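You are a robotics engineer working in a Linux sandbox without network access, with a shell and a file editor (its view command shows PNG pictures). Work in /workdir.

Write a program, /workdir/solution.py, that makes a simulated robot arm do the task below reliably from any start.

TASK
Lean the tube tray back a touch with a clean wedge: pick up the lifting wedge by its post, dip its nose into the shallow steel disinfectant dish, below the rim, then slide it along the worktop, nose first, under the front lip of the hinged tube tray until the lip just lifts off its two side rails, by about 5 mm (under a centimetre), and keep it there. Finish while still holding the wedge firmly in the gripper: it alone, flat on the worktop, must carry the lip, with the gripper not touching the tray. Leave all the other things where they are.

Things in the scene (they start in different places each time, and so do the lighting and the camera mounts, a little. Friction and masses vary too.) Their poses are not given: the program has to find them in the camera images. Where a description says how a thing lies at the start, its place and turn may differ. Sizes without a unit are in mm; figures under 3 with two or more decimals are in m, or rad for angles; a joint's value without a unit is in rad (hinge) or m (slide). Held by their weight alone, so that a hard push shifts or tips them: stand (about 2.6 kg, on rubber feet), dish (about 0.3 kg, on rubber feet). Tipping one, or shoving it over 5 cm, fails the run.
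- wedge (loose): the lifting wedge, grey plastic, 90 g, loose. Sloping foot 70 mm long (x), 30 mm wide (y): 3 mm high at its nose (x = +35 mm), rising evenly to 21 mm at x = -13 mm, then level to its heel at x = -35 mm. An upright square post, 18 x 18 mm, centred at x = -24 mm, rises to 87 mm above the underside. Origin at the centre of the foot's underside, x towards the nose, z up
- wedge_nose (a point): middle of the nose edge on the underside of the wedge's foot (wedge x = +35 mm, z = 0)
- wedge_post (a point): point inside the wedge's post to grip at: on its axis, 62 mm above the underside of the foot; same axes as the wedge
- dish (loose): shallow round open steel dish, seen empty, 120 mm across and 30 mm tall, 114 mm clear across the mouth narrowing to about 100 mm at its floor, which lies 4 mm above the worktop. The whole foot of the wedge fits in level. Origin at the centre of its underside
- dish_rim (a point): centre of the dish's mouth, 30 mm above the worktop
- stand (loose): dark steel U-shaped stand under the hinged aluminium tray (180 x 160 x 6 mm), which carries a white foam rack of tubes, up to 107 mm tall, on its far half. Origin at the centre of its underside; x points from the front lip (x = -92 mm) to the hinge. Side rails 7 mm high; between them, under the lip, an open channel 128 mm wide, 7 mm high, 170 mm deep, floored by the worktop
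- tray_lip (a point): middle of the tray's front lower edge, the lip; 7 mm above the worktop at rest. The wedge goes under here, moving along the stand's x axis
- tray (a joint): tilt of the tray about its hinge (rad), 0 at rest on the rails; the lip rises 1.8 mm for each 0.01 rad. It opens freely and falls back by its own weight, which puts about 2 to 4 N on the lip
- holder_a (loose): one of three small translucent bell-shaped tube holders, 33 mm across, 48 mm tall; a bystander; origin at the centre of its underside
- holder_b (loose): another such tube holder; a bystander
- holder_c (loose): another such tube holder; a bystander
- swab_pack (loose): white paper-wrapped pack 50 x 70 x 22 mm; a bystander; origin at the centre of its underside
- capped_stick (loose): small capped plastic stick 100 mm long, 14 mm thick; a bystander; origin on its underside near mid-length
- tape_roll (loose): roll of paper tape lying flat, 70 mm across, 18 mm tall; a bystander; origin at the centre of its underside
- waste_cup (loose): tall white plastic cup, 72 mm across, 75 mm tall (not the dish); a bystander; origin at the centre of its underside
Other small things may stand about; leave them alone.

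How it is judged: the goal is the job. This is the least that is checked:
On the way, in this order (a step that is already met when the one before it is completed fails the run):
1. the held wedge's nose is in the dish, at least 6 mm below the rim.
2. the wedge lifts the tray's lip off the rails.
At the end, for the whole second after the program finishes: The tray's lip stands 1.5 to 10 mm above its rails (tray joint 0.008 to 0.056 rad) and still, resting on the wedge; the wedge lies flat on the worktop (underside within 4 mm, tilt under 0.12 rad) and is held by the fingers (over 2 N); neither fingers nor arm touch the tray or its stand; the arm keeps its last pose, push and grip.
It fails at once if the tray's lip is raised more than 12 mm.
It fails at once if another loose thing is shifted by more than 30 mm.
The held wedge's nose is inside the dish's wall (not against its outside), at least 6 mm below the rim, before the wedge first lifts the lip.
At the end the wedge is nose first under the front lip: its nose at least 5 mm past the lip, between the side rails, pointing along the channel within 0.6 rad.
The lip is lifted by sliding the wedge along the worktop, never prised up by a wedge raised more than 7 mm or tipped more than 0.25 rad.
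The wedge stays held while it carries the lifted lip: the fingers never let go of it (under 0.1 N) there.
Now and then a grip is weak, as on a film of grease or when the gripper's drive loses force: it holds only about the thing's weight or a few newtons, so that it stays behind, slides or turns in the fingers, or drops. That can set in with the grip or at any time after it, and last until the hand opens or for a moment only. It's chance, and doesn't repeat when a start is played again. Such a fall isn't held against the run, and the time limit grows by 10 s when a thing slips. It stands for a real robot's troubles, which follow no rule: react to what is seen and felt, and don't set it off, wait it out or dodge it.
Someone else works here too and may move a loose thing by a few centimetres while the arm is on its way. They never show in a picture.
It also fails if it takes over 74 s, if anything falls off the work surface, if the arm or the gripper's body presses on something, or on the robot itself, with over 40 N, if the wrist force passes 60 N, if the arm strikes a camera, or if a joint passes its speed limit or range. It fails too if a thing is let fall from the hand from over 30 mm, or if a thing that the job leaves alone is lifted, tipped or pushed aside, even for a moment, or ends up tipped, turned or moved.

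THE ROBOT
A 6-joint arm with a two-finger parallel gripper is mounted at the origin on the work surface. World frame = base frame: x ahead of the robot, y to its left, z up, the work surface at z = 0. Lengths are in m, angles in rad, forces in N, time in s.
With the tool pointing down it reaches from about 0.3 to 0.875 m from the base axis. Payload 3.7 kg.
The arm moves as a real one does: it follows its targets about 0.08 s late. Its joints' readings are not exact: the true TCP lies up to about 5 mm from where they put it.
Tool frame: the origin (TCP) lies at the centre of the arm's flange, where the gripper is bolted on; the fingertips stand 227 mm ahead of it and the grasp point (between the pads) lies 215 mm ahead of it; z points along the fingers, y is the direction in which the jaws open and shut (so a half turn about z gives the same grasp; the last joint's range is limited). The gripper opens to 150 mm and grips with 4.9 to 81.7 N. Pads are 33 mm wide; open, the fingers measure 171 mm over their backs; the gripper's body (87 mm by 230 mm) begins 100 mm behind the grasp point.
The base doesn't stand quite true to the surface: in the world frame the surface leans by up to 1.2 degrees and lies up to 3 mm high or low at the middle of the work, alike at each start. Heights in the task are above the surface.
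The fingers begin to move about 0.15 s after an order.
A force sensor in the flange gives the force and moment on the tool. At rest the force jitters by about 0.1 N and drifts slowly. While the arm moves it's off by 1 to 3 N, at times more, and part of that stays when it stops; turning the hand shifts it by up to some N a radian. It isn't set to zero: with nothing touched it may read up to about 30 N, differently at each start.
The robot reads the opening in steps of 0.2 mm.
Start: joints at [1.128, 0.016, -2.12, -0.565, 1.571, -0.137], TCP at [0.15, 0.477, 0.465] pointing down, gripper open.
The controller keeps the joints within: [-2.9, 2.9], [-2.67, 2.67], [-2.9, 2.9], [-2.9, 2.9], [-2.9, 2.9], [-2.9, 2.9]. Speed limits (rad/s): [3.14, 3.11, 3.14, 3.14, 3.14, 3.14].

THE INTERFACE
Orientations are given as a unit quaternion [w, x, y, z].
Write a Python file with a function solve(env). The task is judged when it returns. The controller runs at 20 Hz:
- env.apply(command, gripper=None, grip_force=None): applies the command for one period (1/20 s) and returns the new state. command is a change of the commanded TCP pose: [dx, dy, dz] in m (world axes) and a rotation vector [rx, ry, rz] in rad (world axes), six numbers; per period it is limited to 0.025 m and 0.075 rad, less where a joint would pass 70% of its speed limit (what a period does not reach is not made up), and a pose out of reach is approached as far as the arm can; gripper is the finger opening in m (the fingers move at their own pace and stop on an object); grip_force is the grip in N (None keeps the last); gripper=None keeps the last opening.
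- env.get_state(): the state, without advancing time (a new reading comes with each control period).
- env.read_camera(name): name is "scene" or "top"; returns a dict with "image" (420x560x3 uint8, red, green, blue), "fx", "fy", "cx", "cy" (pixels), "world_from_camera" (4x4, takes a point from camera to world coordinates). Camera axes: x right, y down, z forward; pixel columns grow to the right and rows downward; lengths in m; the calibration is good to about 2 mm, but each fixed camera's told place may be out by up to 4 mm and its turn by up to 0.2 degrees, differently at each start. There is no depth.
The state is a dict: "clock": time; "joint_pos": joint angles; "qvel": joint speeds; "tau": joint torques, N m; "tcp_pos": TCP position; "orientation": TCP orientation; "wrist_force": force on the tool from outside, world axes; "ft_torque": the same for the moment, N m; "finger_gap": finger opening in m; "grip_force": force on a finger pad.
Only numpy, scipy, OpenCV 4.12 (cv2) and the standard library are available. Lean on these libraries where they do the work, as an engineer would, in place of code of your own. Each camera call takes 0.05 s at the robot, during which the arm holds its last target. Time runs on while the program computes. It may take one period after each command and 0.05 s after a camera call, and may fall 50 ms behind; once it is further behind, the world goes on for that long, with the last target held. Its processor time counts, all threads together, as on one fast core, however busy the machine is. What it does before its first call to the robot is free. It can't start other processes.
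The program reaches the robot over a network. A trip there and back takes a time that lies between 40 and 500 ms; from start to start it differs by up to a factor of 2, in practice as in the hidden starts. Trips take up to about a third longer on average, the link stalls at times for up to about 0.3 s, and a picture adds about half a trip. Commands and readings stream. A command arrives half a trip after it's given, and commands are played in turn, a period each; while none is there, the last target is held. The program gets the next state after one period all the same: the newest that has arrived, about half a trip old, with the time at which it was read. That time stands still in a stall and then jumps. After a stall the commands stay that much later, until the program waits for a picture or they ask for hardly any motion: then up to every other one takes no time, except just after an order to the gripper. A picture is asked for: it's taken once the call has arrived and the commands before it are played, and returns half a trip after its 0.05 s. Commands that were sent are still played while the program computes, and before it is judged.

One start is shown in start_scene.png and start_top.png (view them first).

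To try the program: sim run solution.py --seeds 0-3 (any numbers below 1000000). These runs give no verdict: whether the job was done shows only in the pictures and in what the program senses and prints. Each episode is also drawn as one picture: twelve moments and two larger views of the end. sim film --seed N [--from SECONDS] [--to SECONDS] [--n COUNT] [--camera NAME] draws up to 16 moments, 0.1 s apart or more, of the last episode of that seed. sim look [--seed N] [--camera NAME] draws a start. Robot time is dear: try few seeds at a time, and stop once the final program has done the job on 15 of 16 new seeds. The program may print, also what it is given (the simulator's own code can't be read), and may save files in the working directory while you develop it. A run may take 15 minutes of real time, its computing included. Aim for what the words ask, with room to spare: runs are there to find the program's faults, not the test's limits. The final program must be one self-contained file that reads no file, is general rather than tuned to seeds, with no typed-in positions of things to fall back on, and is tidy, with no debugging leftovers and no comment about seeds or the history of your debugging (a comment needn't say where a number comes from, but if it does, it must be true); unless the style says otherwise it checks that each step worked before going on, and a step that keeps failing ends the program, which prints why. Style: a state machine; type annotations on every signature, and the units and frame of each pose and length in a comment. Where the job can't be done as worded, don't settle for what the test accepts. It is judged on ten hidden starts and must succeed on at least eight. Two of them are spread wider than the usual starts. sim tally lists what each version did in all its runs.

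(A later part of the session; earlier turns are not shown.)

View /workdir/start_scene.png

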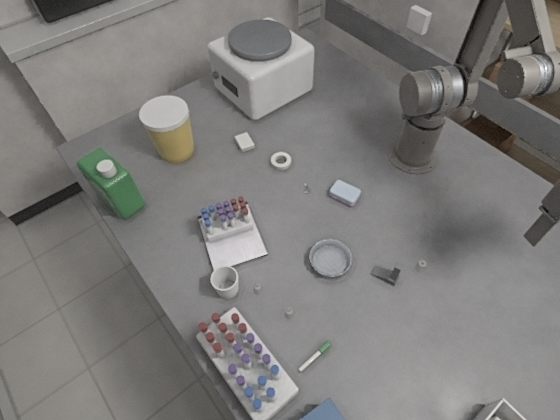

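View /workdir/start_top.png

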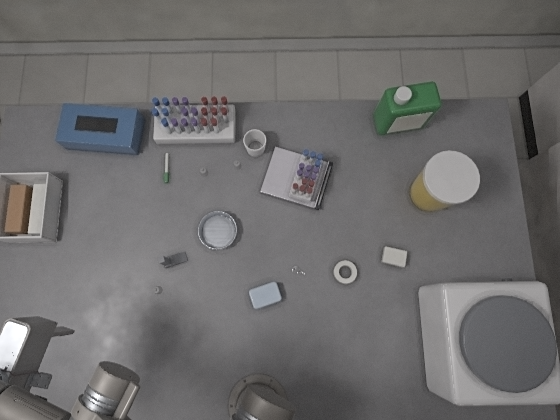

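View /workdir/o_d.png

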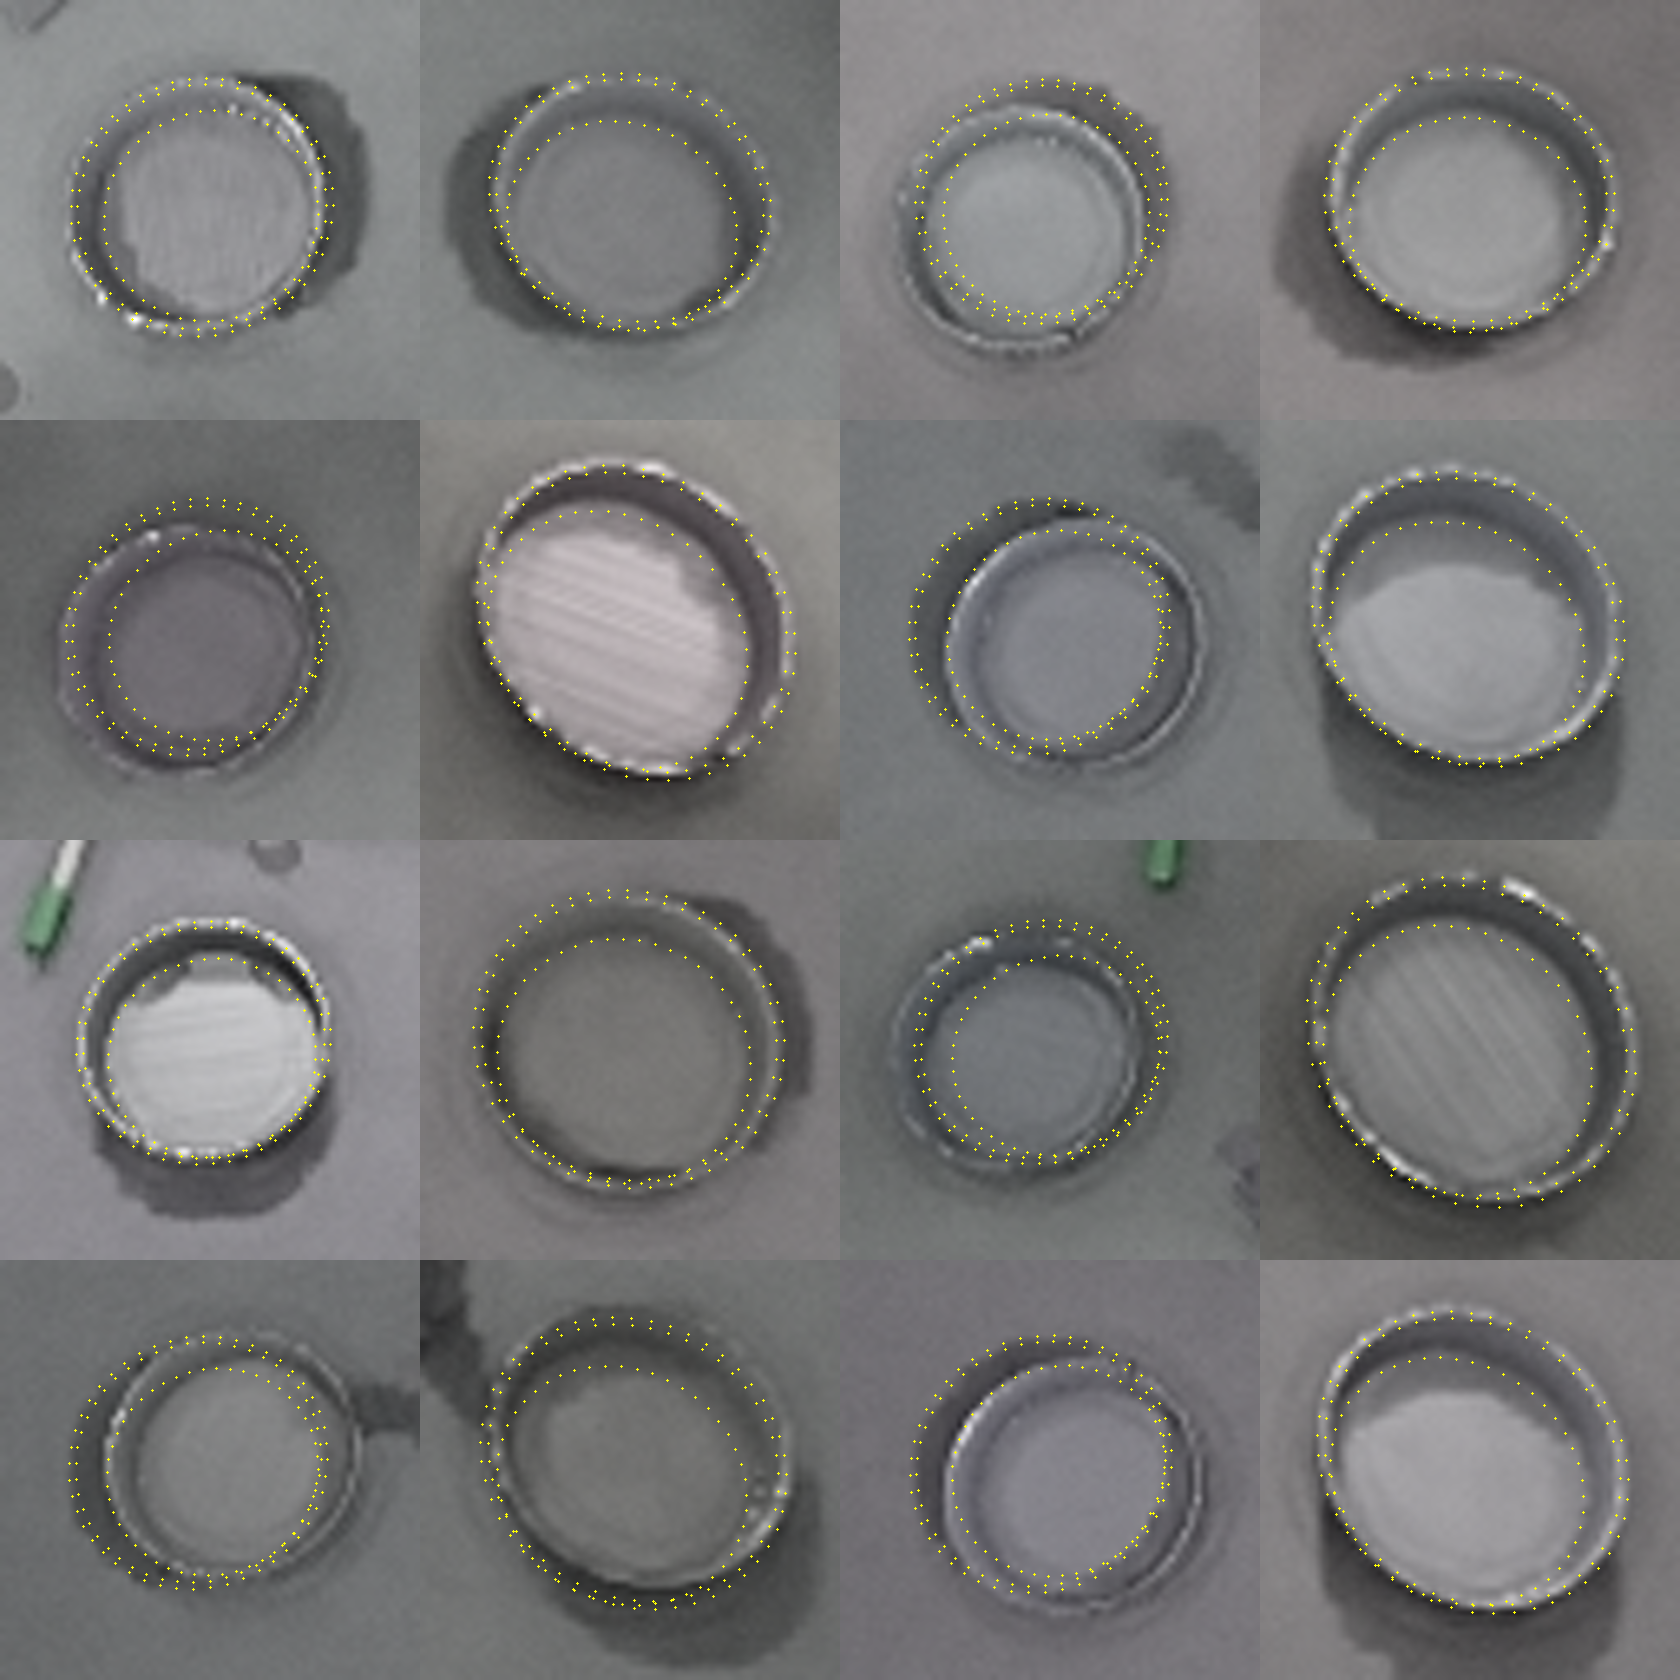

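```bash
cd /workdir; cat > p1.py <<'E'
"""Pick up the lifting wedge, dip it in the dish and slide it under the tube tray's lip.

Lengths are in m, angles in rad, forces in N, times in s. "World" is the robot's base
frame. The cameras find the things by matching their known edges; the wrist's force sensor
finds the worktop and the lip. A state machine (class Job) runs the steps.
"""
from __future__ import annotations

from dataclasses import dataclass, replace
from enum import Enum, auto
from typing import Any, Callable, Iterable, Sequence

import cv2
import numpy as np
from scipy import ndimage
from scipy.spatial import ConvexHull
from scipy.spatial.transform import Rotation

Array = np.ndarray
Edge = tuple[Array, Array]  # end points, m, in the frame of the thing

cv2.setNumThreads(1)

# ------------------------------------------------------------------------------ geometry

UP = np.array([0.0, 0.0, 1.0])
STILL = np.zeros(3)


def wrap(angle: float) -> float:
    """The same angle in [-pi, pi), rad."""
    return (angle + np.pi) % (2 * np.pi) - np.pi


def turn(yaw: float) -> Array:
    """Rotation matrix of `yaw` rad about z."""
    return cv2.Rodrigues(UP * yaw)[0]


@dataclass(frozen=True)
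class Pose:
    """A frame's place in its parent frame, which is the world unless a comment says otherwise."""

    position: Array  # m, parent frame
    rotation: Array  # 3x3, own axes to parent axes

    @property
    def yaw(self) -> float:
        """Heading of the own x axis about the parent's z axis, rad."""
        return float(np.arctan2(self.rotation[1, 0], self.rotation[0, 0]))

    def to_parent(self, points: Array) -> Array:
        """Points (m) from the own frame to the parent frame."""
        return points @ self.rotation.T + self.position

    def to_own(self, points: Array) -> Array:
        """Points (m) from the parent frame to the own frame."""
        return (points - self.position) @ self.rotation

    def moved(self, shift: Array, yaw: float = 0.0) -> Pose:
        """Shifted (m, parent axes) and turned on the spot about the parent's z axis (rad)."""
        return Pose(self.position + shift, turn(yaw) @ self.rotation)

    def inverse(self) -> Pose:
        return Pose(-self.position @ self.rotation, self.rotation.T)

    def __matmul__(self, child: Pose) -> Pose:
        return Pose(self.to_parent(child.position), self.rotation @ child.rotation)


def prism(profile: Sequence[tuple[float, float]], half_width: float) -> Array:
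    """Corners of an (x, z) profile drawn out to both sides along y; m."""
    return np.array([[x, y, z] for y in (-half_width, half_width) for x, z in profile])


def box(x0: float, x1: float, half_width: float, z0: float, z1: float) -> Array:
    """Corners of a box that is centred in y; m."""
    return prism([(x0, z0), (x1, z0), (x1, z1), (x0, z1)], half_width)


def prism_edges(corners: Array) -> list[Edge]:
    n = len(corners) // 2
    return [(corners[a], corners[b]) for i in range(n)
            for a, b in ((i, (i + 1) % n), (n + i, n + (i + 1) % n), (i, n + i))]


def circle_edges(radius: float, height: float) -> list[Edge]:
    """A level circle about the z axis; m."""
    points = [turn(a) @ [radius, 0.0, height] for a in np.linspace(0.0, 2 * np.pi, 73)]
    return list(zip(points[:-1], points[1:]))


def solid(corners: Array) -> Array:
    """Face planes (outward normal, offset in m) of the convex hull of the corners."""
    return np.unique(ConvexHull(corners).equations.round(6), axis=0)


def hidden(points: Array, eye: Array, solids: Iterable[Array]) -> Array:
    """Which points a solid hides from the eye; all in m and in one frame."""
    skin = 3e-4  # m, so that a solid does not hide points on its own near faces
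    result = np.zeros(len(points), bool)
    for planes in solids:
        near = points @ planes[:, :3].T + planes[:, 3] + skin
        far = planes[:, :3] @ eye + planes[:, 3] + skin
        crossing = near / (near - far - 1e-12)
        enter = np.where(far < near, crossing, 0.0).max(axis=1).clip(min=0.0)
        leave = np.where(far >= near, crossing, 1.0).min(axis=1).clip(max=1.0)
        result |= enter < leave
    return result


@dataclass(frozen=True)
class Shape:
    """A thing as the cameras see it."""

    points: Array  # samples on its edges, m, own frame
    tangents: Array  # unit direction of the edge at each sample, own axes
    solids: list[Array]  # convex parts that can hide edges, own frame
    feature: str  # the View field in which its edges show
    yaw_step: float  # rad, finest turn worth telling apart; 0 for a round thing
    least_score: float  # a poorer match is not the thing

    @staticmethod
    def build(edges: Iterable[Edge], parts: Iterable[Array], feature: str, yaw_step: float,
              least_score: float) -> Shape:
        spacing = 0.004  # m between samples
        samples = [(a + (b - a) * (i + 0.5) / n, (b - a) / np.linalg.norm(b - a))
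                   for a, b in edges for n in [int(np.linalg.norm(b - a) / spacing)] for i in range(n)]
        points, tangents = map(np.array, zip(*samples))
        return Shape(points, tangents, [solid(p) for p in parts], feature, yaw_step, least_score)


# Sizes in m, each in the frame of its thing (origin at the centre of the underside).
NOSE_X, NOSE_HEIGHT, SLOPE = 0.035, 0.003, 18 / 48
POST_X, POST_WIDTH, POST_TOP = -0.024, 0.018, 0.087
RIM_HEIGHT, RIM_RADIUS = 0.030, 0.0585
LIP_X, LIP_HEIGHT = -0.092, 0.007
FOOT = prism([(NOSE_X, 0.0), (NOSE_X, NOSE_HEIGHT), (-0.013, 0.021), (-0.035, 0.021), (-0.035, 0.0)], 0.015)
POST = box(-0.033, -0.015, POST_WIDTH / 2, 0.021, POST_TOP)
PLATE = box(LIP_X, LIP_X + 0.180, 0.080, LIP_HEIGHT, 0.013)
RACK = box(0.010, 0.075, 0.068, 0.013, 0.100)

WEDGE = Shape.build(prism_edges(FOOT) + prism_edges(POST), [FOOT, POST], "edges", 0.025, 0.25)
DISH = Shape.build(circle_edges(RIM_RADIUS, RIM_HEIGHT), [], "ridges", 0.0, 0.35)
TRAY = Shape.build(prism_edges(PLATE), [PLATE, RACK], "edges", 0.012, 0.5)

# -------------------------------------------------------------------------------- vision

REACH = 0.9  # m from the base axis, world: nothing further out can be worked on


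def level_grid(centre: Array, half_size: float, step: float) -> Array:
    """A level square of points about `centre`; m, world."""
    ticks = np.arange(-half_size, half_size + 1e-9, step)
    x, y = np.meshgrid(ticks, ticks)
    return centre + np.dstack([x, y, np.zeros_like(x)])


class View:
    """One picture with its calibration and its oriented features (as double-angle vectors)."""

    def __init__(self, shot: dict[str, Any], blockers: Sequence[Array] = ()) -> None:
        transform = np.asarray(shot["world_from_camera"])
        self.image = shot["image"]
        self.camera = Pose(transform[:3, 3], transform[:3, :3])  # m, world
        self.focal = np.array([shot["fx"], shot["fy"]])  # pixels
        self.centre = np.array([shot["cx"], shot["cy"]])  # pixels
        self.blockers = blockers  # solids that stand in the line of sight; m, world

        grey = cv2.cvtColor(self.image.astype(np.float32), cv2.COLOR_RGB2GRAY)
        level = cv2.GaussianBlur(np.log(grey + 20), (0, 0), 0.6)
        gx, gy = (cv2.Scharr(level, -1, *order, scale=1 / 32) for order in ((1, 0), (0, 1)))
        self.edges = cv2.merge([gx * gx - gy * gy, 2 * gx * gy]) / (gx * gx + gy * gy + 0.018 ** 2)[..., None]
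        xx, yy, xy = (cv2.Sobel(level, -1, *order, scale=1 / 4) for order in ((2, 0), (0, 2), (1, 1)))
        self.ridges = cv2.merge([yy - xx, -2 * xy]) / (cv2.magnitude(yy - xx, 2 * xy) + 0.03)[..., None]

    def project(self, points: Array) -> Array:
        """Pixels of world points (m)."""
        local = self.camera.to_own(points)
        return local[..., :2] / local[..., 2:] * self.focal + self.centre

    def sample(self, picture: Array, points: Array) -> Array:
        """Values of a picture at a grid of world points (m)."""
        return cv2.remap(picture, self.project(points).astype(np.float32), None, cv2.INTER_LINEAR)

    def visible(self, shape: Shape, pose: Pose) -> tuple[Array, float]:
        """The edge samples in sight, and their share of those that face the camera."""
        facing = ~hidden(shape.points, pose.to_own(self.camera.position), shape.solids)
        seen = facing & ~hidden(pose.to_parent(shape.points), self.camera.position, self.blockers)
        return seen, seen.sum() / facing.sum()

    def scores(self, shape: Shape, pose: Pose, grid: Array) -> Array:
        """Edge match (1 at best) of the shape with its origin at each grid point (m, world) near `pose`."""
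        seen, _ = self.visible(shape, pose)
        if seen.sum() < 10:
            return np.zeros(grid.shape[:2], np.float32)
        points = pose.to_parent(shape.points[seen])
        pixels = self.project(points)
        along = self.project(points + 0.001 * shape.tangents[seen] @ pose.rotation.T) - pixels
        length = np.linalg.norm(along, axis=1, keepdims=True) + 1e-9
        weights = np.column_stack([along[:, 1] ** 2 - along[:, 0] ** 2, -2 * along.prod(axis=1)])
        weights /= length * length.sum()

        corner = pixels.min(axis=0)
        cell, fraction = np.divmod(pixels - corner, 1.0)
        cell = cell.astype(int)
        size = cell.max(axis=0) + 2
        template = np.zeros((size[1], size[0], 2), np.float32)
        for du, dv in ((0, 0), (0, 1), (1, 0), (1, 1)):
            share = np.abs([1 - du, 1 - dv] - fraction).prod(axis=1, keepdims=True)
            np.add.at(template, (cell[:, 1] + dv, cell[:, 0] + du), weights * share)

        places = self.project(grid) - self.project(pose.position) + corner
        low = np.floor(places.min(axis=(0, 1))) - 2
        extent = (np.ceil(places.max(axis=(0, 1))) + 2 + size - low).astype(int)
        crop = cv2.warpAffine(getattr(self, shape.feature), np.column_stack([np.eye(2), -low]),
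                              extent.tolist(), flags=cv2.INTER_NEAREST)
        match = cv2.matchTemplate(crop, template, cv2.TM_CCORR)
        return cv2.remap(match, (places - low).astype(np.float32), None, cv2.INTER_CUBIC)

    def wedge_cue(self) -> Array:
        """High on grey patches that are darker than the worktop and have no clutter about them."""
        ratio = cv2.GaussianBlur(self.image, (0, 0), 0.8) / (cv2.medianBlur(self.image, 51) + np.float32(1))
        level = ratio.mean(axis=2)
        coloured = np.ptp(ratio, axis=2) > 0.2 * level
        clutter = ((level > 1.25) | coloured).astype(np.float32)
        dark = np.clip((0.96 - level) / 0.1, 0.0, 1.0)
        detail = np.minimum(2.5 * cv2.blur(np.linalg.norm(self.edges, axis=2), (9, 9)), 1.0)
        return dark * detail - cv2.blur(clutter, (25, 25))

    def cap_cue(self) -> Array:
        """One on the red and purple caps of tubes."""
        red, green, blue = cv2.split(self.image.astype(np.float32))
        return ((red + blue > 2.3 * green + 5) & (red > green)).astype(np.float32)


@dataclass(frozen=True)
class Sighting:
    """A thing's pose (m, world) by each camera; they differ by their calibration errors."""

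    poses: list[Pose]
    score: float

    @property
    def pose(self) -> Pose:
        return Pose(np.mean([p.position for p in self.poses], axis=0), self.poses[0].rotation)


def best_match(views: Sequence[View], shape: Shape, guess: Pose, half_size: float, step: float,
               slack: float) -> Sighting:
    """Best place within `half_size` of the guess; each camera may stray from it by `slack`; all m."""
    grid = level_grid(guess.position, half_size, step)
    maps = [view.scores(shape, guess, grid) for view in views]
    weights = np.array([view.visible(shape, guess)[1] for view in views]) ** 2 + 1e-6
    cells = round(slack / step)
    window = np.ones((2 * cells + 1, 2 * cells + 1), np.uint8)
    total = np.average([cv2.dilate(m, window) for m in maps], axis=0, weights=weights)
    row, column = np.unravel_index(total.argmax(), total.shape)
    near = np.s_[max(row - cells, 0):row + cells + 1, max(column - cells, 0):column + cells + 1]
    poses = [Pose(grid[near].reshape(-1, 3)[m[near].argmax()], guess.rotation) for m in maps]
    return Sighting(poses, float(total.max()))


def search(views: Sequence[View], shape: Shape, guesses: Iterable[Pose], half_size: float,
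           slack: float = 0.006) -> Sighting:
    """Coarse search within `half_size` (m) of every guess, then a fine one about the best few."""
    coarse = sorted((best_match(views, shape, guess, half_size, 0.002, slack) for guess in guesses),
                    key=lambda sighting: -sighting.score)
    yaws = np.arange(-5, 6) * shape.yaw_step if shape.yaw_step else [0.0]
    fine = (best_match(views, shape, sighting.pose.moved(STILL, yaw), slack + 0.004, 0.0005, slack)
            for sighting in coarse[:3] for yaw in yaws)
    return max(fine, key=lambda sighting: sighting.score)


def cue_peaks(views: Sequence[View], cue: Callable[[View], Array], height: float, size: float,
              count: int) -> list[Array]:
    """Worktop points (m, world) under the strongest patches of a cue, `size` m wide and `height` m up."""
    step = 0.005  # m
    grid = level_grid(UP * height, REACH, step)
    grid = grid[:, grid.shape[1] // 2:]
    strength = np.min([cv2.GaussianBlur(view.sample(cue(view), grid), (0, 0), size / step / 2)
                       for view in views], axis=0)
    distance = np.linalg.norm(grid[..., :2], axis=2)
    peak = (strength == ndimage.maximum_filter(strength, 13)) & (distance > 0.2) & (distance < REACH)
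    return list(grid[peak][np.argsort(-strength[peak])[:count]] - UP * height)


def all_turns(places: Iterable[Array], rest: Pose = Pose(STILL, np.eye(3))) -> list[Pose]:
    """A thing in its resting attitude at each place (m, world), turned every which way."""
    return [Pose(place, turn(yaw)) @ rest for place in places
            for yaw in np.linspace(-np.pi, np.pi, 36, endpoint=False)]


def find_tray(views: Sequence[View]) -> Sighting:
    rack_to_origin = Pose(np.array([-0.045, 0.0, 0.0]), np.eye(3))  # m, tray frame
    return search(views, TRAY, all_turns(cue_peaks(views, View.cap_cue, 0.1, 0.06, 3), rack_to_origin), 0.04)


def find_dish(views: Sequence[View]) -> Sighting:
    tile = 0.12  # m
    places = level_grid(STILL, REACH, tile).reshape(-1, 3)
    places = places[(places[:, 0] > 0.1) & (np.linalg.norm(places, axis=1) < REACH)]
    return search(views, DISH, [Pose(place, np.eye(3)) for place in places], tile / 2 + 0.01)


def find_wedge(views: Sequence[View]) -> Sighting:
    return search(views, WEDGE, all_turns(cue_peaks(views, View.wedge_cue, 0.015, 0.024, 10)), 0.034)
E
cat > t2.py <<'E'
from p1 import *
import pickle,glob,time,sys
np.set_printoptions(precision=3,suppress=True)
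fs=sorted(glob.glob('data/c_*.pkl'));tiles={'w':[],'d':[],'t':[]};Z=[]
def tri(views,poses,h):
    A=np.zeros((3,3));b=np.zeros(3)
    for v,p in zip(views,poses):
        P=p.position+h*UP;d=P-v.camera.position;d/=np.linalg.norm(d);M=np.eye(3)-np.outer(d,d);A+=M;b+=M@P
    return np.linalg.solve(A,b)-h*UP
for k,f in enumerate(fs):
    d=pickle.load(open(f,'rb'));t=time.process_time();V=[View(d[n][0]) for n in('top','scene')]
    print(k,end=' ')
    for name,sh,fn,h,w in(('w',WEDGE,find_wedge,.025,50),('d',DISH,find_dish,.03,64),('t',TRAY,find_tray,.012,110)):
        s=fn(V);Q=s.poses;Z.append([*tri(V,Q,h),'wdt'.index(name)])
        print('|',name,f'{s.score:.2f}',s.pose.position[:2],f'{s.pose.yaw:.2f}',((Q[0].position-Q[1].position)[:2]*1000).round(1),end='')
        if name=='w':print(np.argmin([np.linalg.norm(p-s.pose.position) for p in cue_peaks(V,View.wedge_cue,.015,.024,10)]),end='')
        if name=='t':print(np.argmin([np.linalg.norm(p-s.pose.position) for p in cue_peaks(V,View.cap_cue,.1,.06,3)]),end='')
        for v,q in zip(V,Q):
            u=np.rint(v.project(q.position+h*UP));z=220/w
            im=cv2.resize(cv2.getRectSubPix(v.image,(w,w),(u[0]+.5,u[1]+.5))[...,::-1],None,fx=z,fy=z,interpolation=cv2.INTER_CUBIC)
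            for a in v.project(q.to_parent(sh.points[v.visible(sh,q)[0]])):
                a=(a-u-.5+w/2)*z;cv2.circle(im,(int(a[0]),int(a[1])),0,(0,255,255),-1)
            tiles[name].append(im)
    print(' t',round(time.process_time()-t,1))
for n,t in tiles.items():cv2.imwrite(f'o_{n}.png',np.vstack([np.hstack(t[i*8:i*8+8]) for i in range(6)]))
Z=np.array(Z);A=np.column_stack([np.ones(len(Z)),Z[:,0]-.55,Z[:,1]]);c=np.linalg.lstsq(A,Z[:,2],rcond=None)[0];print(c*1000,np.array([((Z[:,2]-A@c)[Z[:,3]==i].mean()*1000,(Z[:,2]-A@c)[Z[:,3]==i].std()*1000) for i in range(3)]))
E
OMP_NUM_THREADS=1 python3 t2.py
```

```text
0 | w 0.50 [0.615 0.273] -2.39 [ 7. -1.]0| d 0.56 [0.49  0.175] 0.00 [8.5 1.5]| t 0.88 [ 0.501 -0.34 ] -2.21 [12.  5.]0 t 2.0
1 | w 0.46 [0.572 0.405] 2.74 [-9.5 -1. ]0| d 0.55 [0.576 0.087] 0.00 [-6.  4.]| t 0.90 [ 0.552 -0.225] -1.73 [-2.5  3.5]0 t 2.0
2 | w 0.45 [0.547 0.357] 0.25 [ 0.  -3.5]1| d 0.54 [0.628 0.15 ] 0.00 [ 4. -4.]| t 0.82 [ 0.559 -0.159] -1.81 [10. -6.]0 t 1.9
3 | w 0.51 [0.527 0.332] 1.97 [-2.5 -8. ]0| d 0.61 [0.524 0.107] 0.00 [-1. -3.]| t 0.76 [ 0.469 -0.213] -1.61 [-5. -9.]0 t 2.0
4 | w 0.52 [0.353 0.26 ] 1.72 [-0.5  3. ]2| d 0.60 [0.405 0.437] 0.00 [-2.5 -1. ]| t 0.87 [ 0.558 -0.081] -1.51 [3.  0.5]0 t 2.0
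5 | w 0.53 [0.535 0.415] 1.47 [-4.5 -8. ]0| d 0.54 [0.655 0.135] 0.00 [-2.5 -4.5]| t 0.90 [ 0.538 -0.241] -2.07 [ 1.  -1.5]0 t 1.9
6 | w 0.53 [0.583 0.049] -0.72 [-10.5  -5. ]0| d 0.53 [0.482 0.416] 0.00 [-8.5 -5. ]| t 0.91 [ 0.505 -0.238] -1.77 [-2.5  1. ]0 t 2.0
7 | w 0.46 [0.423 0.315] 0.72 [-4.5 -6. ]0| d 0.56 [0.65  0.214] 0.00 [-3.5 -5. ]| t 0.86 [ 0.617 -0.246] -1.98 [-1.5 -1.5]0 t 1.9
8 | w 0.43 [0.584 0.134] -3.04 [ 4.  -5.5]1| d 0.59 [0.53  0.396] 0.00 [ 4.  -4.5]| t 0.84 [ 0.525 -0.171] -1.69 [10.  -3.5]0 t 2.0
9 | w 0.37 [0.609 0.23 ] 0.87 [-10.  -4.]9| d 0.65 [0.525 0.29 ] 0.00 [-5.5 -2.5]| t 0.37 [-0.034 -0.865] -0.93 [11.5 -4. ]0 t 1.8
10 | w 0.51 [0.449 0.325] -1.99 [-2.  -4.5]0| d 0.60 [0.616 0.204] 0.00 [-1.5 -3.5]| t 0.86 [ 0.598 -0.138] -1.96 [ 4.  -2.5]0 t 2.1
11 | w 0.59 [0.596 0.176] -0.95 [-9. -3.]0| d 0.63 [0.591 0.314] 0.00 [-6.5 -1.5]| t 0.85 [ 0.41  -0.327] -1.90 [1. 5.]0 t 1.9
12 | w 0.61 [0.515 0.387] -1.30 [-1.5 -1. ]0| d 0.56 [0.583 0.082] 0.00 [3.  0.5]| t 0.83 [ 0.508 -0.167] -1.81 [8.5 1.5]1 t 1.9
13 | w 0.49 [0.473 0.467] -1.94 [-4. -2.]1| d 0.61 [0.5  0.19] 0.00 [-3.5  0. ]| t 0.89 [ 0.518 -0.225] -1.56 [2.  3.5]0 t 1.9
14 | w 0.58 [0.44  0.103] 2.37 [-5.  -2.5]0| d 0.59 [0.624 0.319] 0.00 [-5.  -1.5]| t 0.87 [ 0.6   -0.095] -0.81 [ 7.  -8.5]0 t 1.9
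15 | w 0.58 [0.502 0.208] -1.30 [-11.   2.]0| d 0.55 [0.63  0.298] 0.00 [-10.5   3.5]| t 0.90 [ 0.488 -0.299] -2.21 [-5.5  7.5]0 t 2.0
16 | w 0.44 [0.629 0.157] -2.72 [-6.  -0.5]4| d 0.51 [0.614 0.345] 0.00 [-4.5 -1. ]| t 0.88 [ 0.655 -0.205] -1.58 [2.  0.5]1 t 1.9
17 | w 0.40 [0.51  0.228] -2.24 [-3.  -1.5]3| d 0.52 [0.572 0.374] 0.00 [-4.5 -3.5]| t 0.87 [ 0.51  -0.229] -2.14 [ 1.5 -2.5]0 t 2.0
18 | w 0.49 [0.431 0.326] 0.05 [ -9.5 -12. ]5| d 0.71 [0.462 0.06 ] 0.00 [-3.  -9.5]| t 0.88 [ 0.551 -0.189] -1.63 [ 0.5 -7.5]0 t 2.0
19 | w 0.47 [0.558 0.162] -1.45 [ 3.5 -0.5]5| d 0.52 [0.531 0.283] 0.00 [ 2. -1.]| t 0.89 [ 0.551 -0.258] -2.33 [7.5 5.5]0 t 2.0
20 | w 0.53 [0.664 0.243] 1.52 [-0.5  0. ]0| d 0.56 [0.463 0.25 ] 0.00 [3.5 5. ]| t 0.81 [ 0.542 -0.104] -1.69 [ 8.5 -4. ]0 t 2.0
21 | w 0.50 [0.572 0.298] 1.92 [-0.5 -9. ]0| d 0.57 [0.464 0.442] 0.00 [ 1. -5.]| t 0.91 [ 0.52 -0.21] -1.36 [ 7.5 -2.5]0 t 2.0
22 | w 0.54 [0.471 0.022] -2.54 [ 0.  -2.5]7| d 0.58 [0.503 0.366] 0.00 [-5. -3.]| t 0.90 [ 0.498 -0.254] -1.28 [2.5 1.5]0 t 2.0
23 | w 0.51 [0.454 0.34 ] -2.89 [-0.5 -6.5]3| d 0.61 [0.62 0.1 ] 0.00 [ 2.  -6.5]| t 0.92 [ 0.535 -0.265] -2.05 [ 6. -5.]1 t 2.1
[ -1.09   -0.188 -14.923] [[-1.514  6.27 ]
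 [ 0.932  5.506]
 [ 0.582  5.534]]
```

```bash
cd /workdir; cat > t4.py <<'E'
from p1 import *
import pickle,glob
fs=sorted(glob.glob('data/c_*.pkl'));T=[]
for k in (9,22,19,18):
    d=pickle.load(open(fs[k],'rb'));V=[View(d[n][0]) for n in('top','scene')]
    im=V[0].image[...,::-1].copy()
    for i,p in enumerate(cue_peaks(V,View.wedge_cue,.015,.024,10)):cv2.putText(im,str(i),tuple(V[0].project(p).astype(int).tolist()),0,.5,(0,255,255))
    T.append(np.hstack([im]+[cv2.cvtColor((v.wedge_cue()*127+127).clip(0,255).astype(np.uint8),cv2.COLOR_GRAY2BGR) for v in V]))
cv2.imwrite('z.png',np.vstack(T))
E
python3 t4.py
```

View /workdir/z.png

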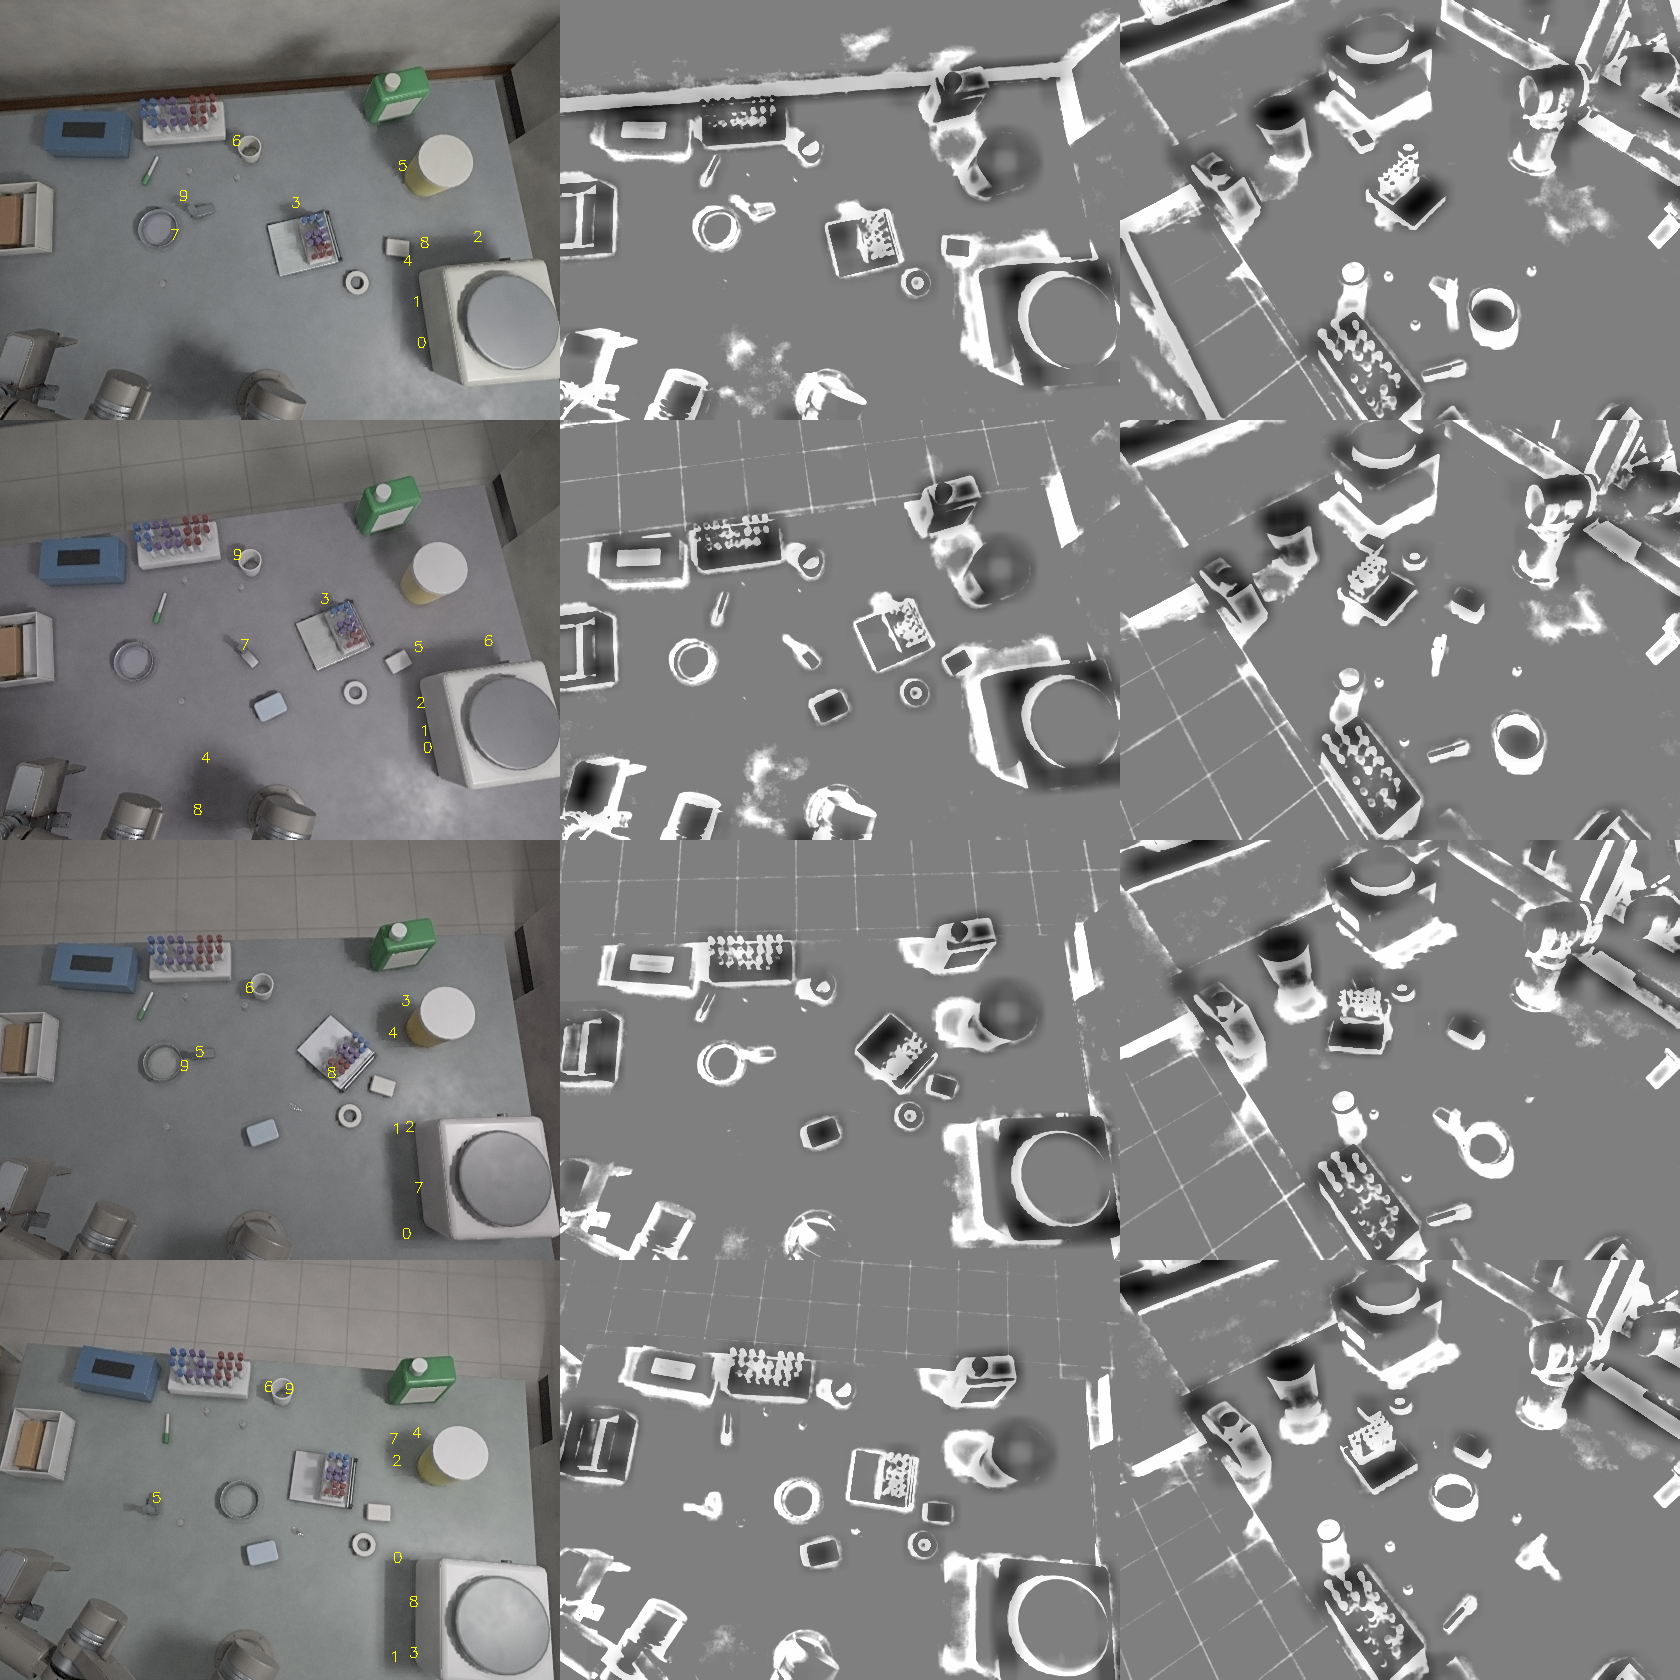

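```bash
cd /workdir; python3 - <<'E'
s=open('p1.py').read()
a=s.index('    def wedge_cue');b=s.index('    def cap_cue')
s=s[:a]+'''    def wedge_cue(self) -> Array:
        """High where there is sharp detail and nothing coloured or much brighter than the worktop."""
        ratio = cv2.GaussianBlur(self.image, (0, 0), 1.2) / (cv2.medianBlur(self.image, 51) + np.float32(1))
        red, green, blue = cv2.split(ratio)
        clutter = ((green > 1.2) | (np.abs(red - green) + np.abs(blue - green) > 0.2 * green)).astype(np.float32)
        detail = cv2.magnitude(*cv2.split(self.ridges)) * cv2.magnitude(*cv2.split(self.edges))
        return np.minimum(cv2.blur(detail, (5, 5)), 0.3) - 0.6 * cv2.blur(clutter, (25, 25))

'''+s[b:]
s=s.replace('''    strength = np.min([cv2.GaussianBlur(view.sample(cue(view), grid), (0, 0), size / step / 2)
                       for view in views], axis=0)
''','''    each = [cv2.GaussianBlur(view.sample(cue(view), grid), (0, 0), size / step / 2) for view in views]
    strength = np.min(each, axis=0) + 0.5 * np.mean(each, axis=0)
''').replace("0.015, 0.024, 10)), 0.034","0.02, 0.03, 10)), 0.04")
open('p1.py','w').write(s)
E
sed -i 's/\.015,\.024,10/.02,.03,10/' t2.py;OMP_NUM_THREADS=1 python3 t2.py
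```

View /workdir/o_w.png

```text
0 | w 0.50 [0.615 0.273] -2.39 [ 7. -1.]0| d 0.56 [0.49  0.175] 0.00 [8.5 1.5]| t 0.88 [ 0.501 -0.34 ] -2.21 [12.  5.]0 t 2.1
1 | w 0.46 [0.572 0.405] 2.74 [-9.5 -1. ]0| d 0.55 [0.576 0.087] 0.00 [-6.  4.]| t 0.90 [ 0.552 -0.225] -1.73 [-2.5  3.5]0 t 2.1
2 | w 0.45 [0.547 0.357] 0.25 [-1. -4.]0| d 0.54 [0.628 0.15 ] 0.00 [ 4. -4.]| t 0.82 [ 0.559 -0.159] -1.81 [10. -6.]0 t 2.0
3 | w 0.51 [0.527 0.332] 1.97 [-2.5 -8. ]1| d 0.61 [0.524 0.107] 0.00 [-1. -3.]| t 0.77 [ 0.469 -0.213] -1.61 [-5. -9.]0 t 2.0
4 | w 0.52 [0.353 0.26 ] 1.72 [-0.5  3. ]0| d 0.60 [0.405 0.437] 0.00 [-2.5 -1. ]| t 0.87 [ 0.558 -0.081] -1.51 [3.  0.5]0 t 2.0
5 | w 0.53 [0.535 0.415] 1.47 [-4.5 -8. ]0| d 0.54 [0.655 0.135] 0.00 [-2.5 -4.5]| t 0.90 [ 0.538 -0.241] -2.07 [ 0.5 -1.5]0 t 1.9
6 | w 0.53 [0.583 0.049] -0.72 [-10.5  -5. ]0| d 0.53 [0.482 0.416] 0.00 [-8.5 -5. ]| t 0.91 [ 0.505 -0.238] -1.77 [-2.5  1. ]0 t 1.9
7 | w 0.46 [0.423 0.315] 0.70 [-4.  -6.5]0| d 0.56 [0.65  0.214] 0.00 [-3.5 -5. ]| t 0.86 [ 0.617 -0.246] -1.98 [-1.5 -1.5]0 t 2.0
8 | w 0.43 [0.584 0.134] -3.04 [ 4.5 -5.5]0| d 0.59 [0.53  0.396] 0.00 [ 4.  -4.5]| t 0.84 [ 0.525 -0.171] -1.69 [10.  -3.5]0 t 2.0
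9 | w 0.35 [0.572 0.153] -1.27 [-9.5 -7. ]1| d 0.65 [0.525 0.29 ] 0.00 [-5.5 -2.5]| t 0.93 [ 0.442 -0.147] -1.41 [ 0.5 -1.5]0 t 2.0
10 | w 0.51 [0.449 0.325] -1.99 [-2.  -4.5]0| d 0.60 [0.616 0.204] 0.00 [-1.5 -3.5]| t 0.86 [ 0.598 -0.138] -1.96 [ 4.  -2.5]0 t 2.0
11 | w 0.59 [0.596 0.176] -0.95 [-9. -3.]2| d 0.63 [0.591 0.314] 0.00 [-6.5 -1.5]| t 0.85 [ 0.41  -0.327] -1.90 [1. 5.]0 t 2.0
12 | w 0.61 [0.515 0.387] -1.30 [-1.5 -1. ]0| d 0.56 [0.583 0.082] 0.00 [3.  0.5]| t 0.83 [ 0.508 -0.167] -1.81 [8.5 1.5]0 t 1.9
13 | w 0.49 [0.473 0.467] -1.89 [-5. -3.]1| d 0.61 [0.5  0.19] 0.00 [-3.5  0. ]| t 0.89 [ 0.518 -0.225] -1.56 [2.  3.5]0 t 1.9
14 | w 0.58 [0.44  0.103] 2.37 [-5.  -2.5]3| d 0.59 [0.624 0.319] 0.00 [-5.  -1.5]| t 0.87 [ 0.6   -0.095] -0.81 [ 7.  -8.5]0 t 2.0
15 | w 0.58 [0.502 0.208] -1.30 [-11.   2.]0| d 0.55 [0.63  0.298] 0.00 [-10.5   3.5]| t 0.90 [ 0.488 -0.299] -2.21 [-5.5  7.5]0 t 2.0
16 | w 0.44 [0.629 0.157] -2.72 [-6.  -0.5]1| d 0.51 [0.614 0.345] 0.00 [-4.5 -1. ]| t 0.88 [ 0.655 -0.205] -1.58 [2.  0.5]1 t 2.0
17 | w 0.40 [0.51  0.228] -2.24 [-2.5 -1.5]0| d 0.52 [0.572 0.374] 0.00 [-4.5 -3.5]| t 0.87 [ 0.51  -0.229] -2.14 [ 1.5 -2.5]0 t 2.0
18 | w 0.49 [0.431 0.326] 0.05 [ -9.5 -12. ]1| d 0.71 [0.462 0.06 ] 0.00 [-3.  -9.5]| t 0.88 [ 0.551 -0.189] -1.63 [ 0.5 -7.5]0 t 2.1
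19 | w 0.35 [0.557 0.21 ] 1.52 [2. 0.]0| d 0.52 [0.531 0.283] 0.00 [ 2. -1.]| t 0.89 [ 0.551 -0.258] -2.33 [8. 6.]0 t 2.0
20 | w 0.53 [0.664 0.243] 1.52 [-0.5  0. ]1| d 0.56 [0.463 0.25 ] 0.00 [3.5 5. ]| t 0.81 [ 0.542 -0.104] -1.69 [ 8.5 -4. ]0 t 2.0
21 | w 0.50 [0.572 0.298] 1.92 [-0.5 -9. ]0| d 0.57 [0.464 0.442] 0.00 [ 1. -5.]| t 0.91 [ 0.52 -0.21] -1.36 [ 7.5 -2.5]0 t 2.0
22 | w 0.54 [0.471 0.022] -2.54 [ 0.  -2.5]1| d 0.58 [0.503 0.366] 0.00 [-5. -3.]| t 0.90 [ 0.498 -0.254] -1.28 [2.5 1.5]0 t 2.0
23 | w 0.51 [0.454 0.34 ] -2.89 [-0.5 -6.5]1| d 0.61 [0.62 0.1 ] 0.00 [ 2.  -6.5]| t 0.92 [ 0.535 -0.265] -2.05 [ 6. -5.]1 t 2.0
[ -1.134  -3.064 -15.483] [[-1.628  6.378]
 [ 1.12   5.454]
 [ 0.508  5.604]]
```

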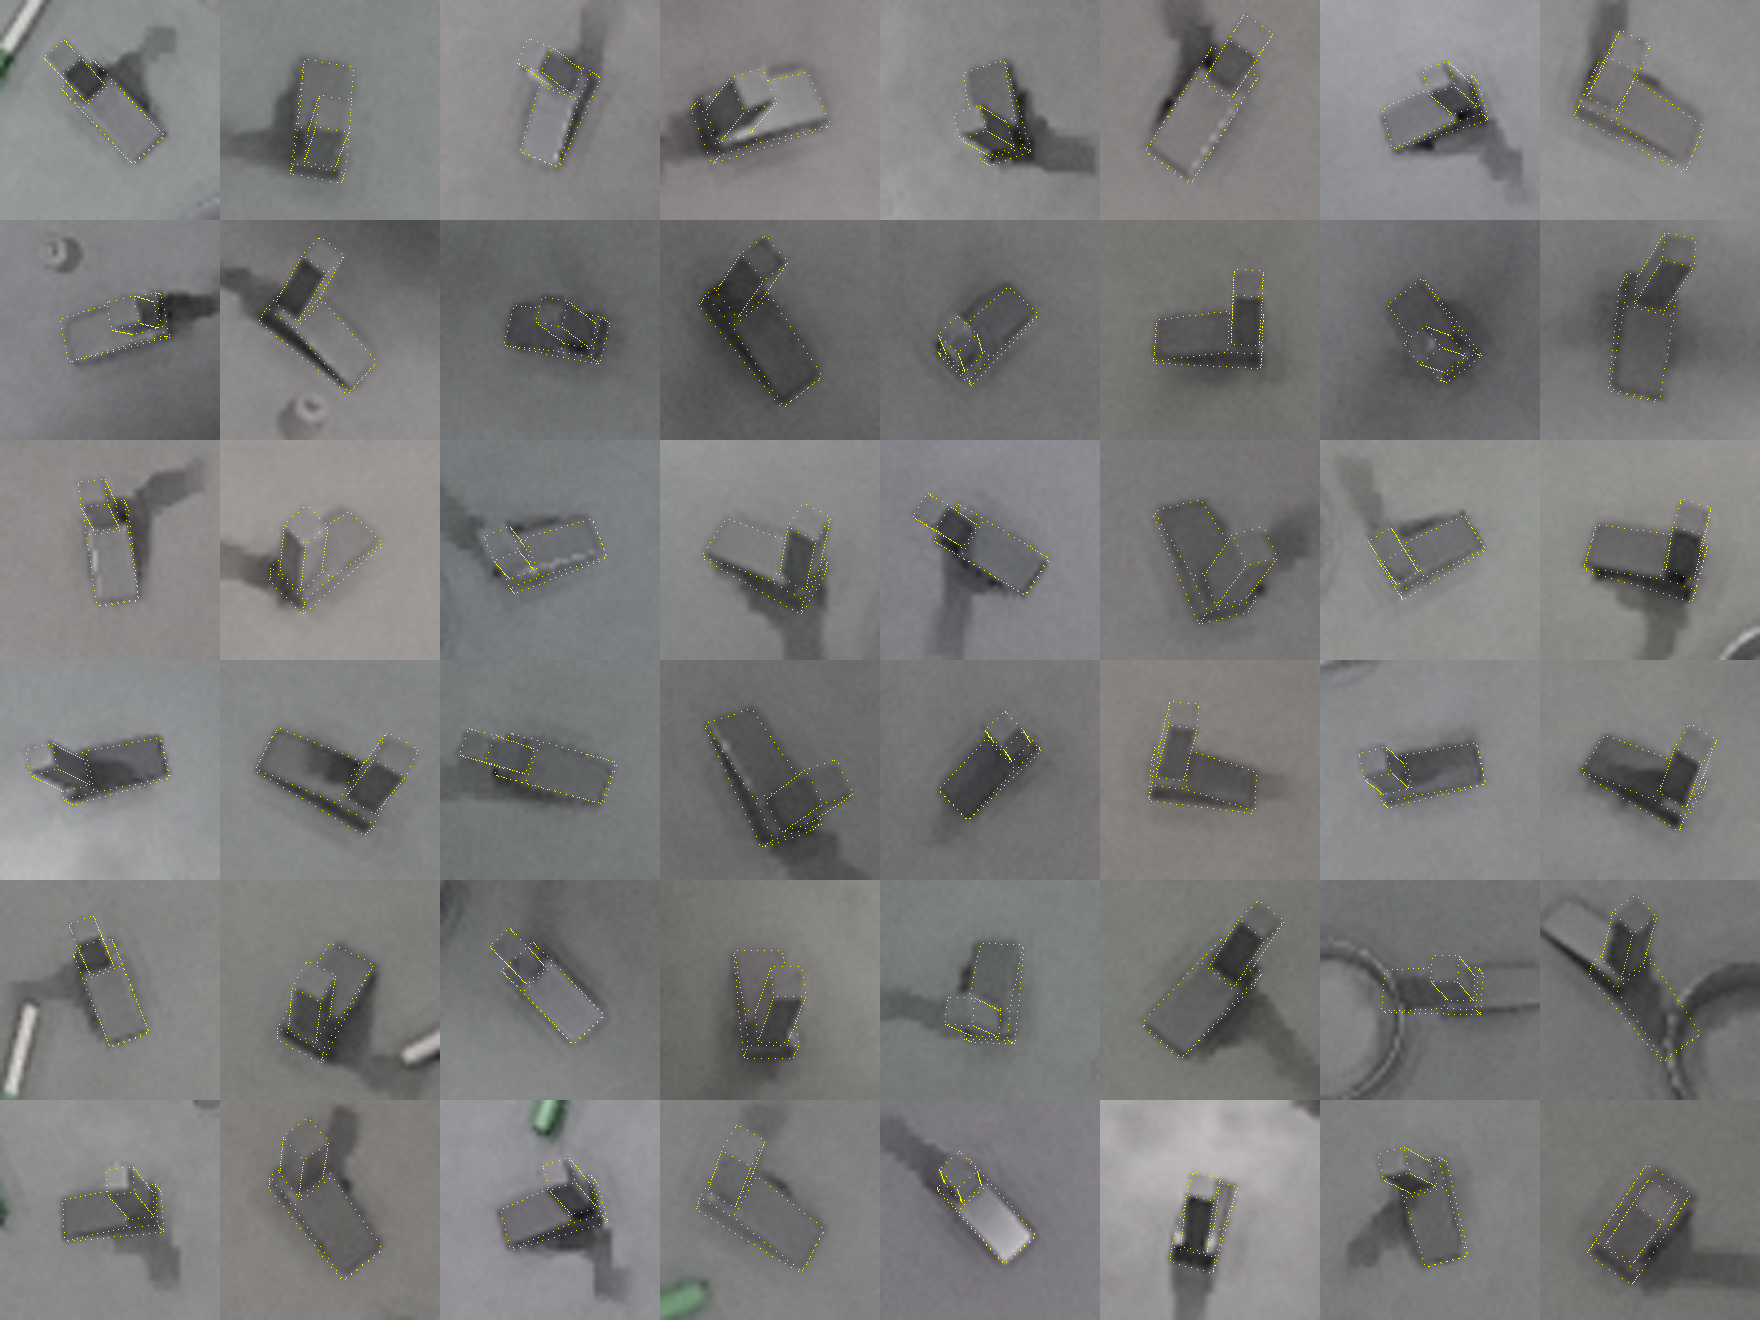

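```bash
cd /workdir; cat > e1.py <<'E'

import pickle,time
def solve(env):
    log=[];shots={};st=env.get_state();tag=['']
    def quat(s): return Rotation.from_quat(np.roll(s['orientation'],-1))
    G={'p':np.array(st['tcp_pos']),'R':quat(st)}
    def step(p,R,**k):
        s=env.apply(np.r_[p-G['p'],(R*G['R'].inv()).as_rotvec()],**k);G['p']=p;G['R']=R;G['s']=s
        log.append(dict(s,goal=p.copy(),tag=tag[0]));return s
    def hold(n,**k):
        for _ in range(n):step(G['p'],G['R'],**k)
    def down(yaw): return Rotation.from_euler('xz',[np.pi,yaw])
    def move(p,yaw,v=.3,**k):
        p=p+.215*UP;p0,R0=G['p'],G['R'];rv=(down(yaw)*R0.inv()).as_rotvec()
        n=int(max(np.linalg.norm(p-p0)/v,np.linalg.norm(rv)/.8,.5)*20)
        for i in range(1,n+1):
            a=(1-np.cos(np.pi*i/n))/2;step(p0+a*(p-p0),Rotation.from_rotvec(a*rv)*R0,**k)
    def look(n):
        hold(4);shots[n]=[env.read_camera(c) for c in('top','scene')]+[env.get_state()];return [View(s) for s in shots[n][:2]]
    V=look('start');w=find_wedge(V).pose;d=find_dish(V).pose;t=find_tray(V).pose
    yaw=min([w.yaw+np.pi/2,w.yaw-np.pi/2],key=lambda a:abs(wrap(a-.3)));off=yaw-w.yaw
    post=w.to_parent(np.array([POST_X,0,.064]))
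    tag[0]='hover';move(post+.07*UP,yaw,gripper=.07);look('hover')
    tag[0]='down';move(post,yaw,.1);hold(8)
    tag[0]='grip';hold(25,gripper=0,grip_force=30)
    tag[0]='lift';move(post+.07*UP,yaw,.1);hold(10);look('lift')
    yaw2=t.yaw+off
    if abs(wrap(yaw2))>2.2:yaw2=yaw2
    p=d.position+turn(t.yaw)@[POST_X,0,.064]
    tag[0]='todish';move(p+.07*UP,yaw2);hold(8);look('dish')
    tag[0]='dip';move(p+.014*UP,yaw2,.06);hold(10);look('dip');move(p+.07*UP,yaw2,.1)
    p=t.to_parent(np.array([LIP_X-.059-.02,0,.064]))
    tag[0]='totray';move(p+.07*UP,yaw2);hold(8);look('tray');move(p+.014*UP,yaw2,.06);hold(15)
    f0=G['s']['wrist_force'].copy();tag[0]='touch'
    for i in range(150):
        s=step(G['p']-.0002*UP,G['R'])
        if s['wrist_force'][2]-f0[2]>4:break
    hold(12);tag[0]='back'
    for i in range(60):
        s=step(G['p']+.00005*UP,G['R'])
        if s['wrist_force'][2]-f0[2]<1:break
    step(G['p']+.0007*UP,G['R']);hold(10);look('front');tag[0]='slide'
    for i in range(105): step(G['p']+t.rotation[:,0]*.0004,G['R'])
    tag[0]='end';hold(20);look('end')
    pickle.dump((log,shots,w.position,t.yaw),open(f'data/e_{w.position[0]:.3f}.pkl','wb'));print(w,t,off)
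E
cat p1.py e1.py > exp.py; sim run exp.py --seeds 0-1; ls data/e_* pics
```

```text
seed 0: ran (33.15 s, 2.01 s of it while the program computed)
  peaks (forces smoothed over 0.04 s; joint_speed as a share of its limit): {'wrist_N': 9.4, 'joint_speed': 0.5}
  printed:
    Pose(position=array([0.6145 , 0.27275, 0.     ]), rotation=array([[-0.73327875,  0.67992814,  0.        ],
           [-0.67992814, -0.73327875,  0.        ],
           [ 0.        ,  0.        ,  1.        ]])) Pose(position=array([ 0.50142544, -0.340028  ,  0.        ]), rotation=array([[-0.59569585,  0.8032101 ,  0.        ],
           [-0.8032101 , -0.59569585,  0.        ],
           [ 0.        ,  0.        ,  1.        ]])) 1.5707963267948966
seed 1: ran (32.71 s, 1.97 s of it while the program computed)
  peaks (forces smoothed over 0.04 s; joint_speed as a share of its limit): {'wrist_N': 19.65, 'joint_speed': 0.49}
  printed:
    Pose(position=array([0.57175, 0.4045 , 0.     ]), rotation=array([[-0.92142437, -0.38855776,  0.        ],
           [ 0.38855776, -0.92142437,  0.        ],
           [ 0.        ,  0.        ,  1.        ]])) Pose(position=array([ 0.55156417, -0.22493365,  0.        ]), rotation=array([[-0.16181827,  0.98682058,  0.        ],
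           [-0.98682058, -0.16181827,  0.        ],
           [ 0.        ,  0.        ,  1.        ]])) -1.5707963267948966
seed 0 drawn, picture: /workdir/pics/film_26_0.png
seed 1 drawn, picture: /workdir/pics/film_26_1.png
2 run
data/e_0.572.pkl
data/e_0.615.pkl

pics:
film_26_0.png
film_26_1.png
```

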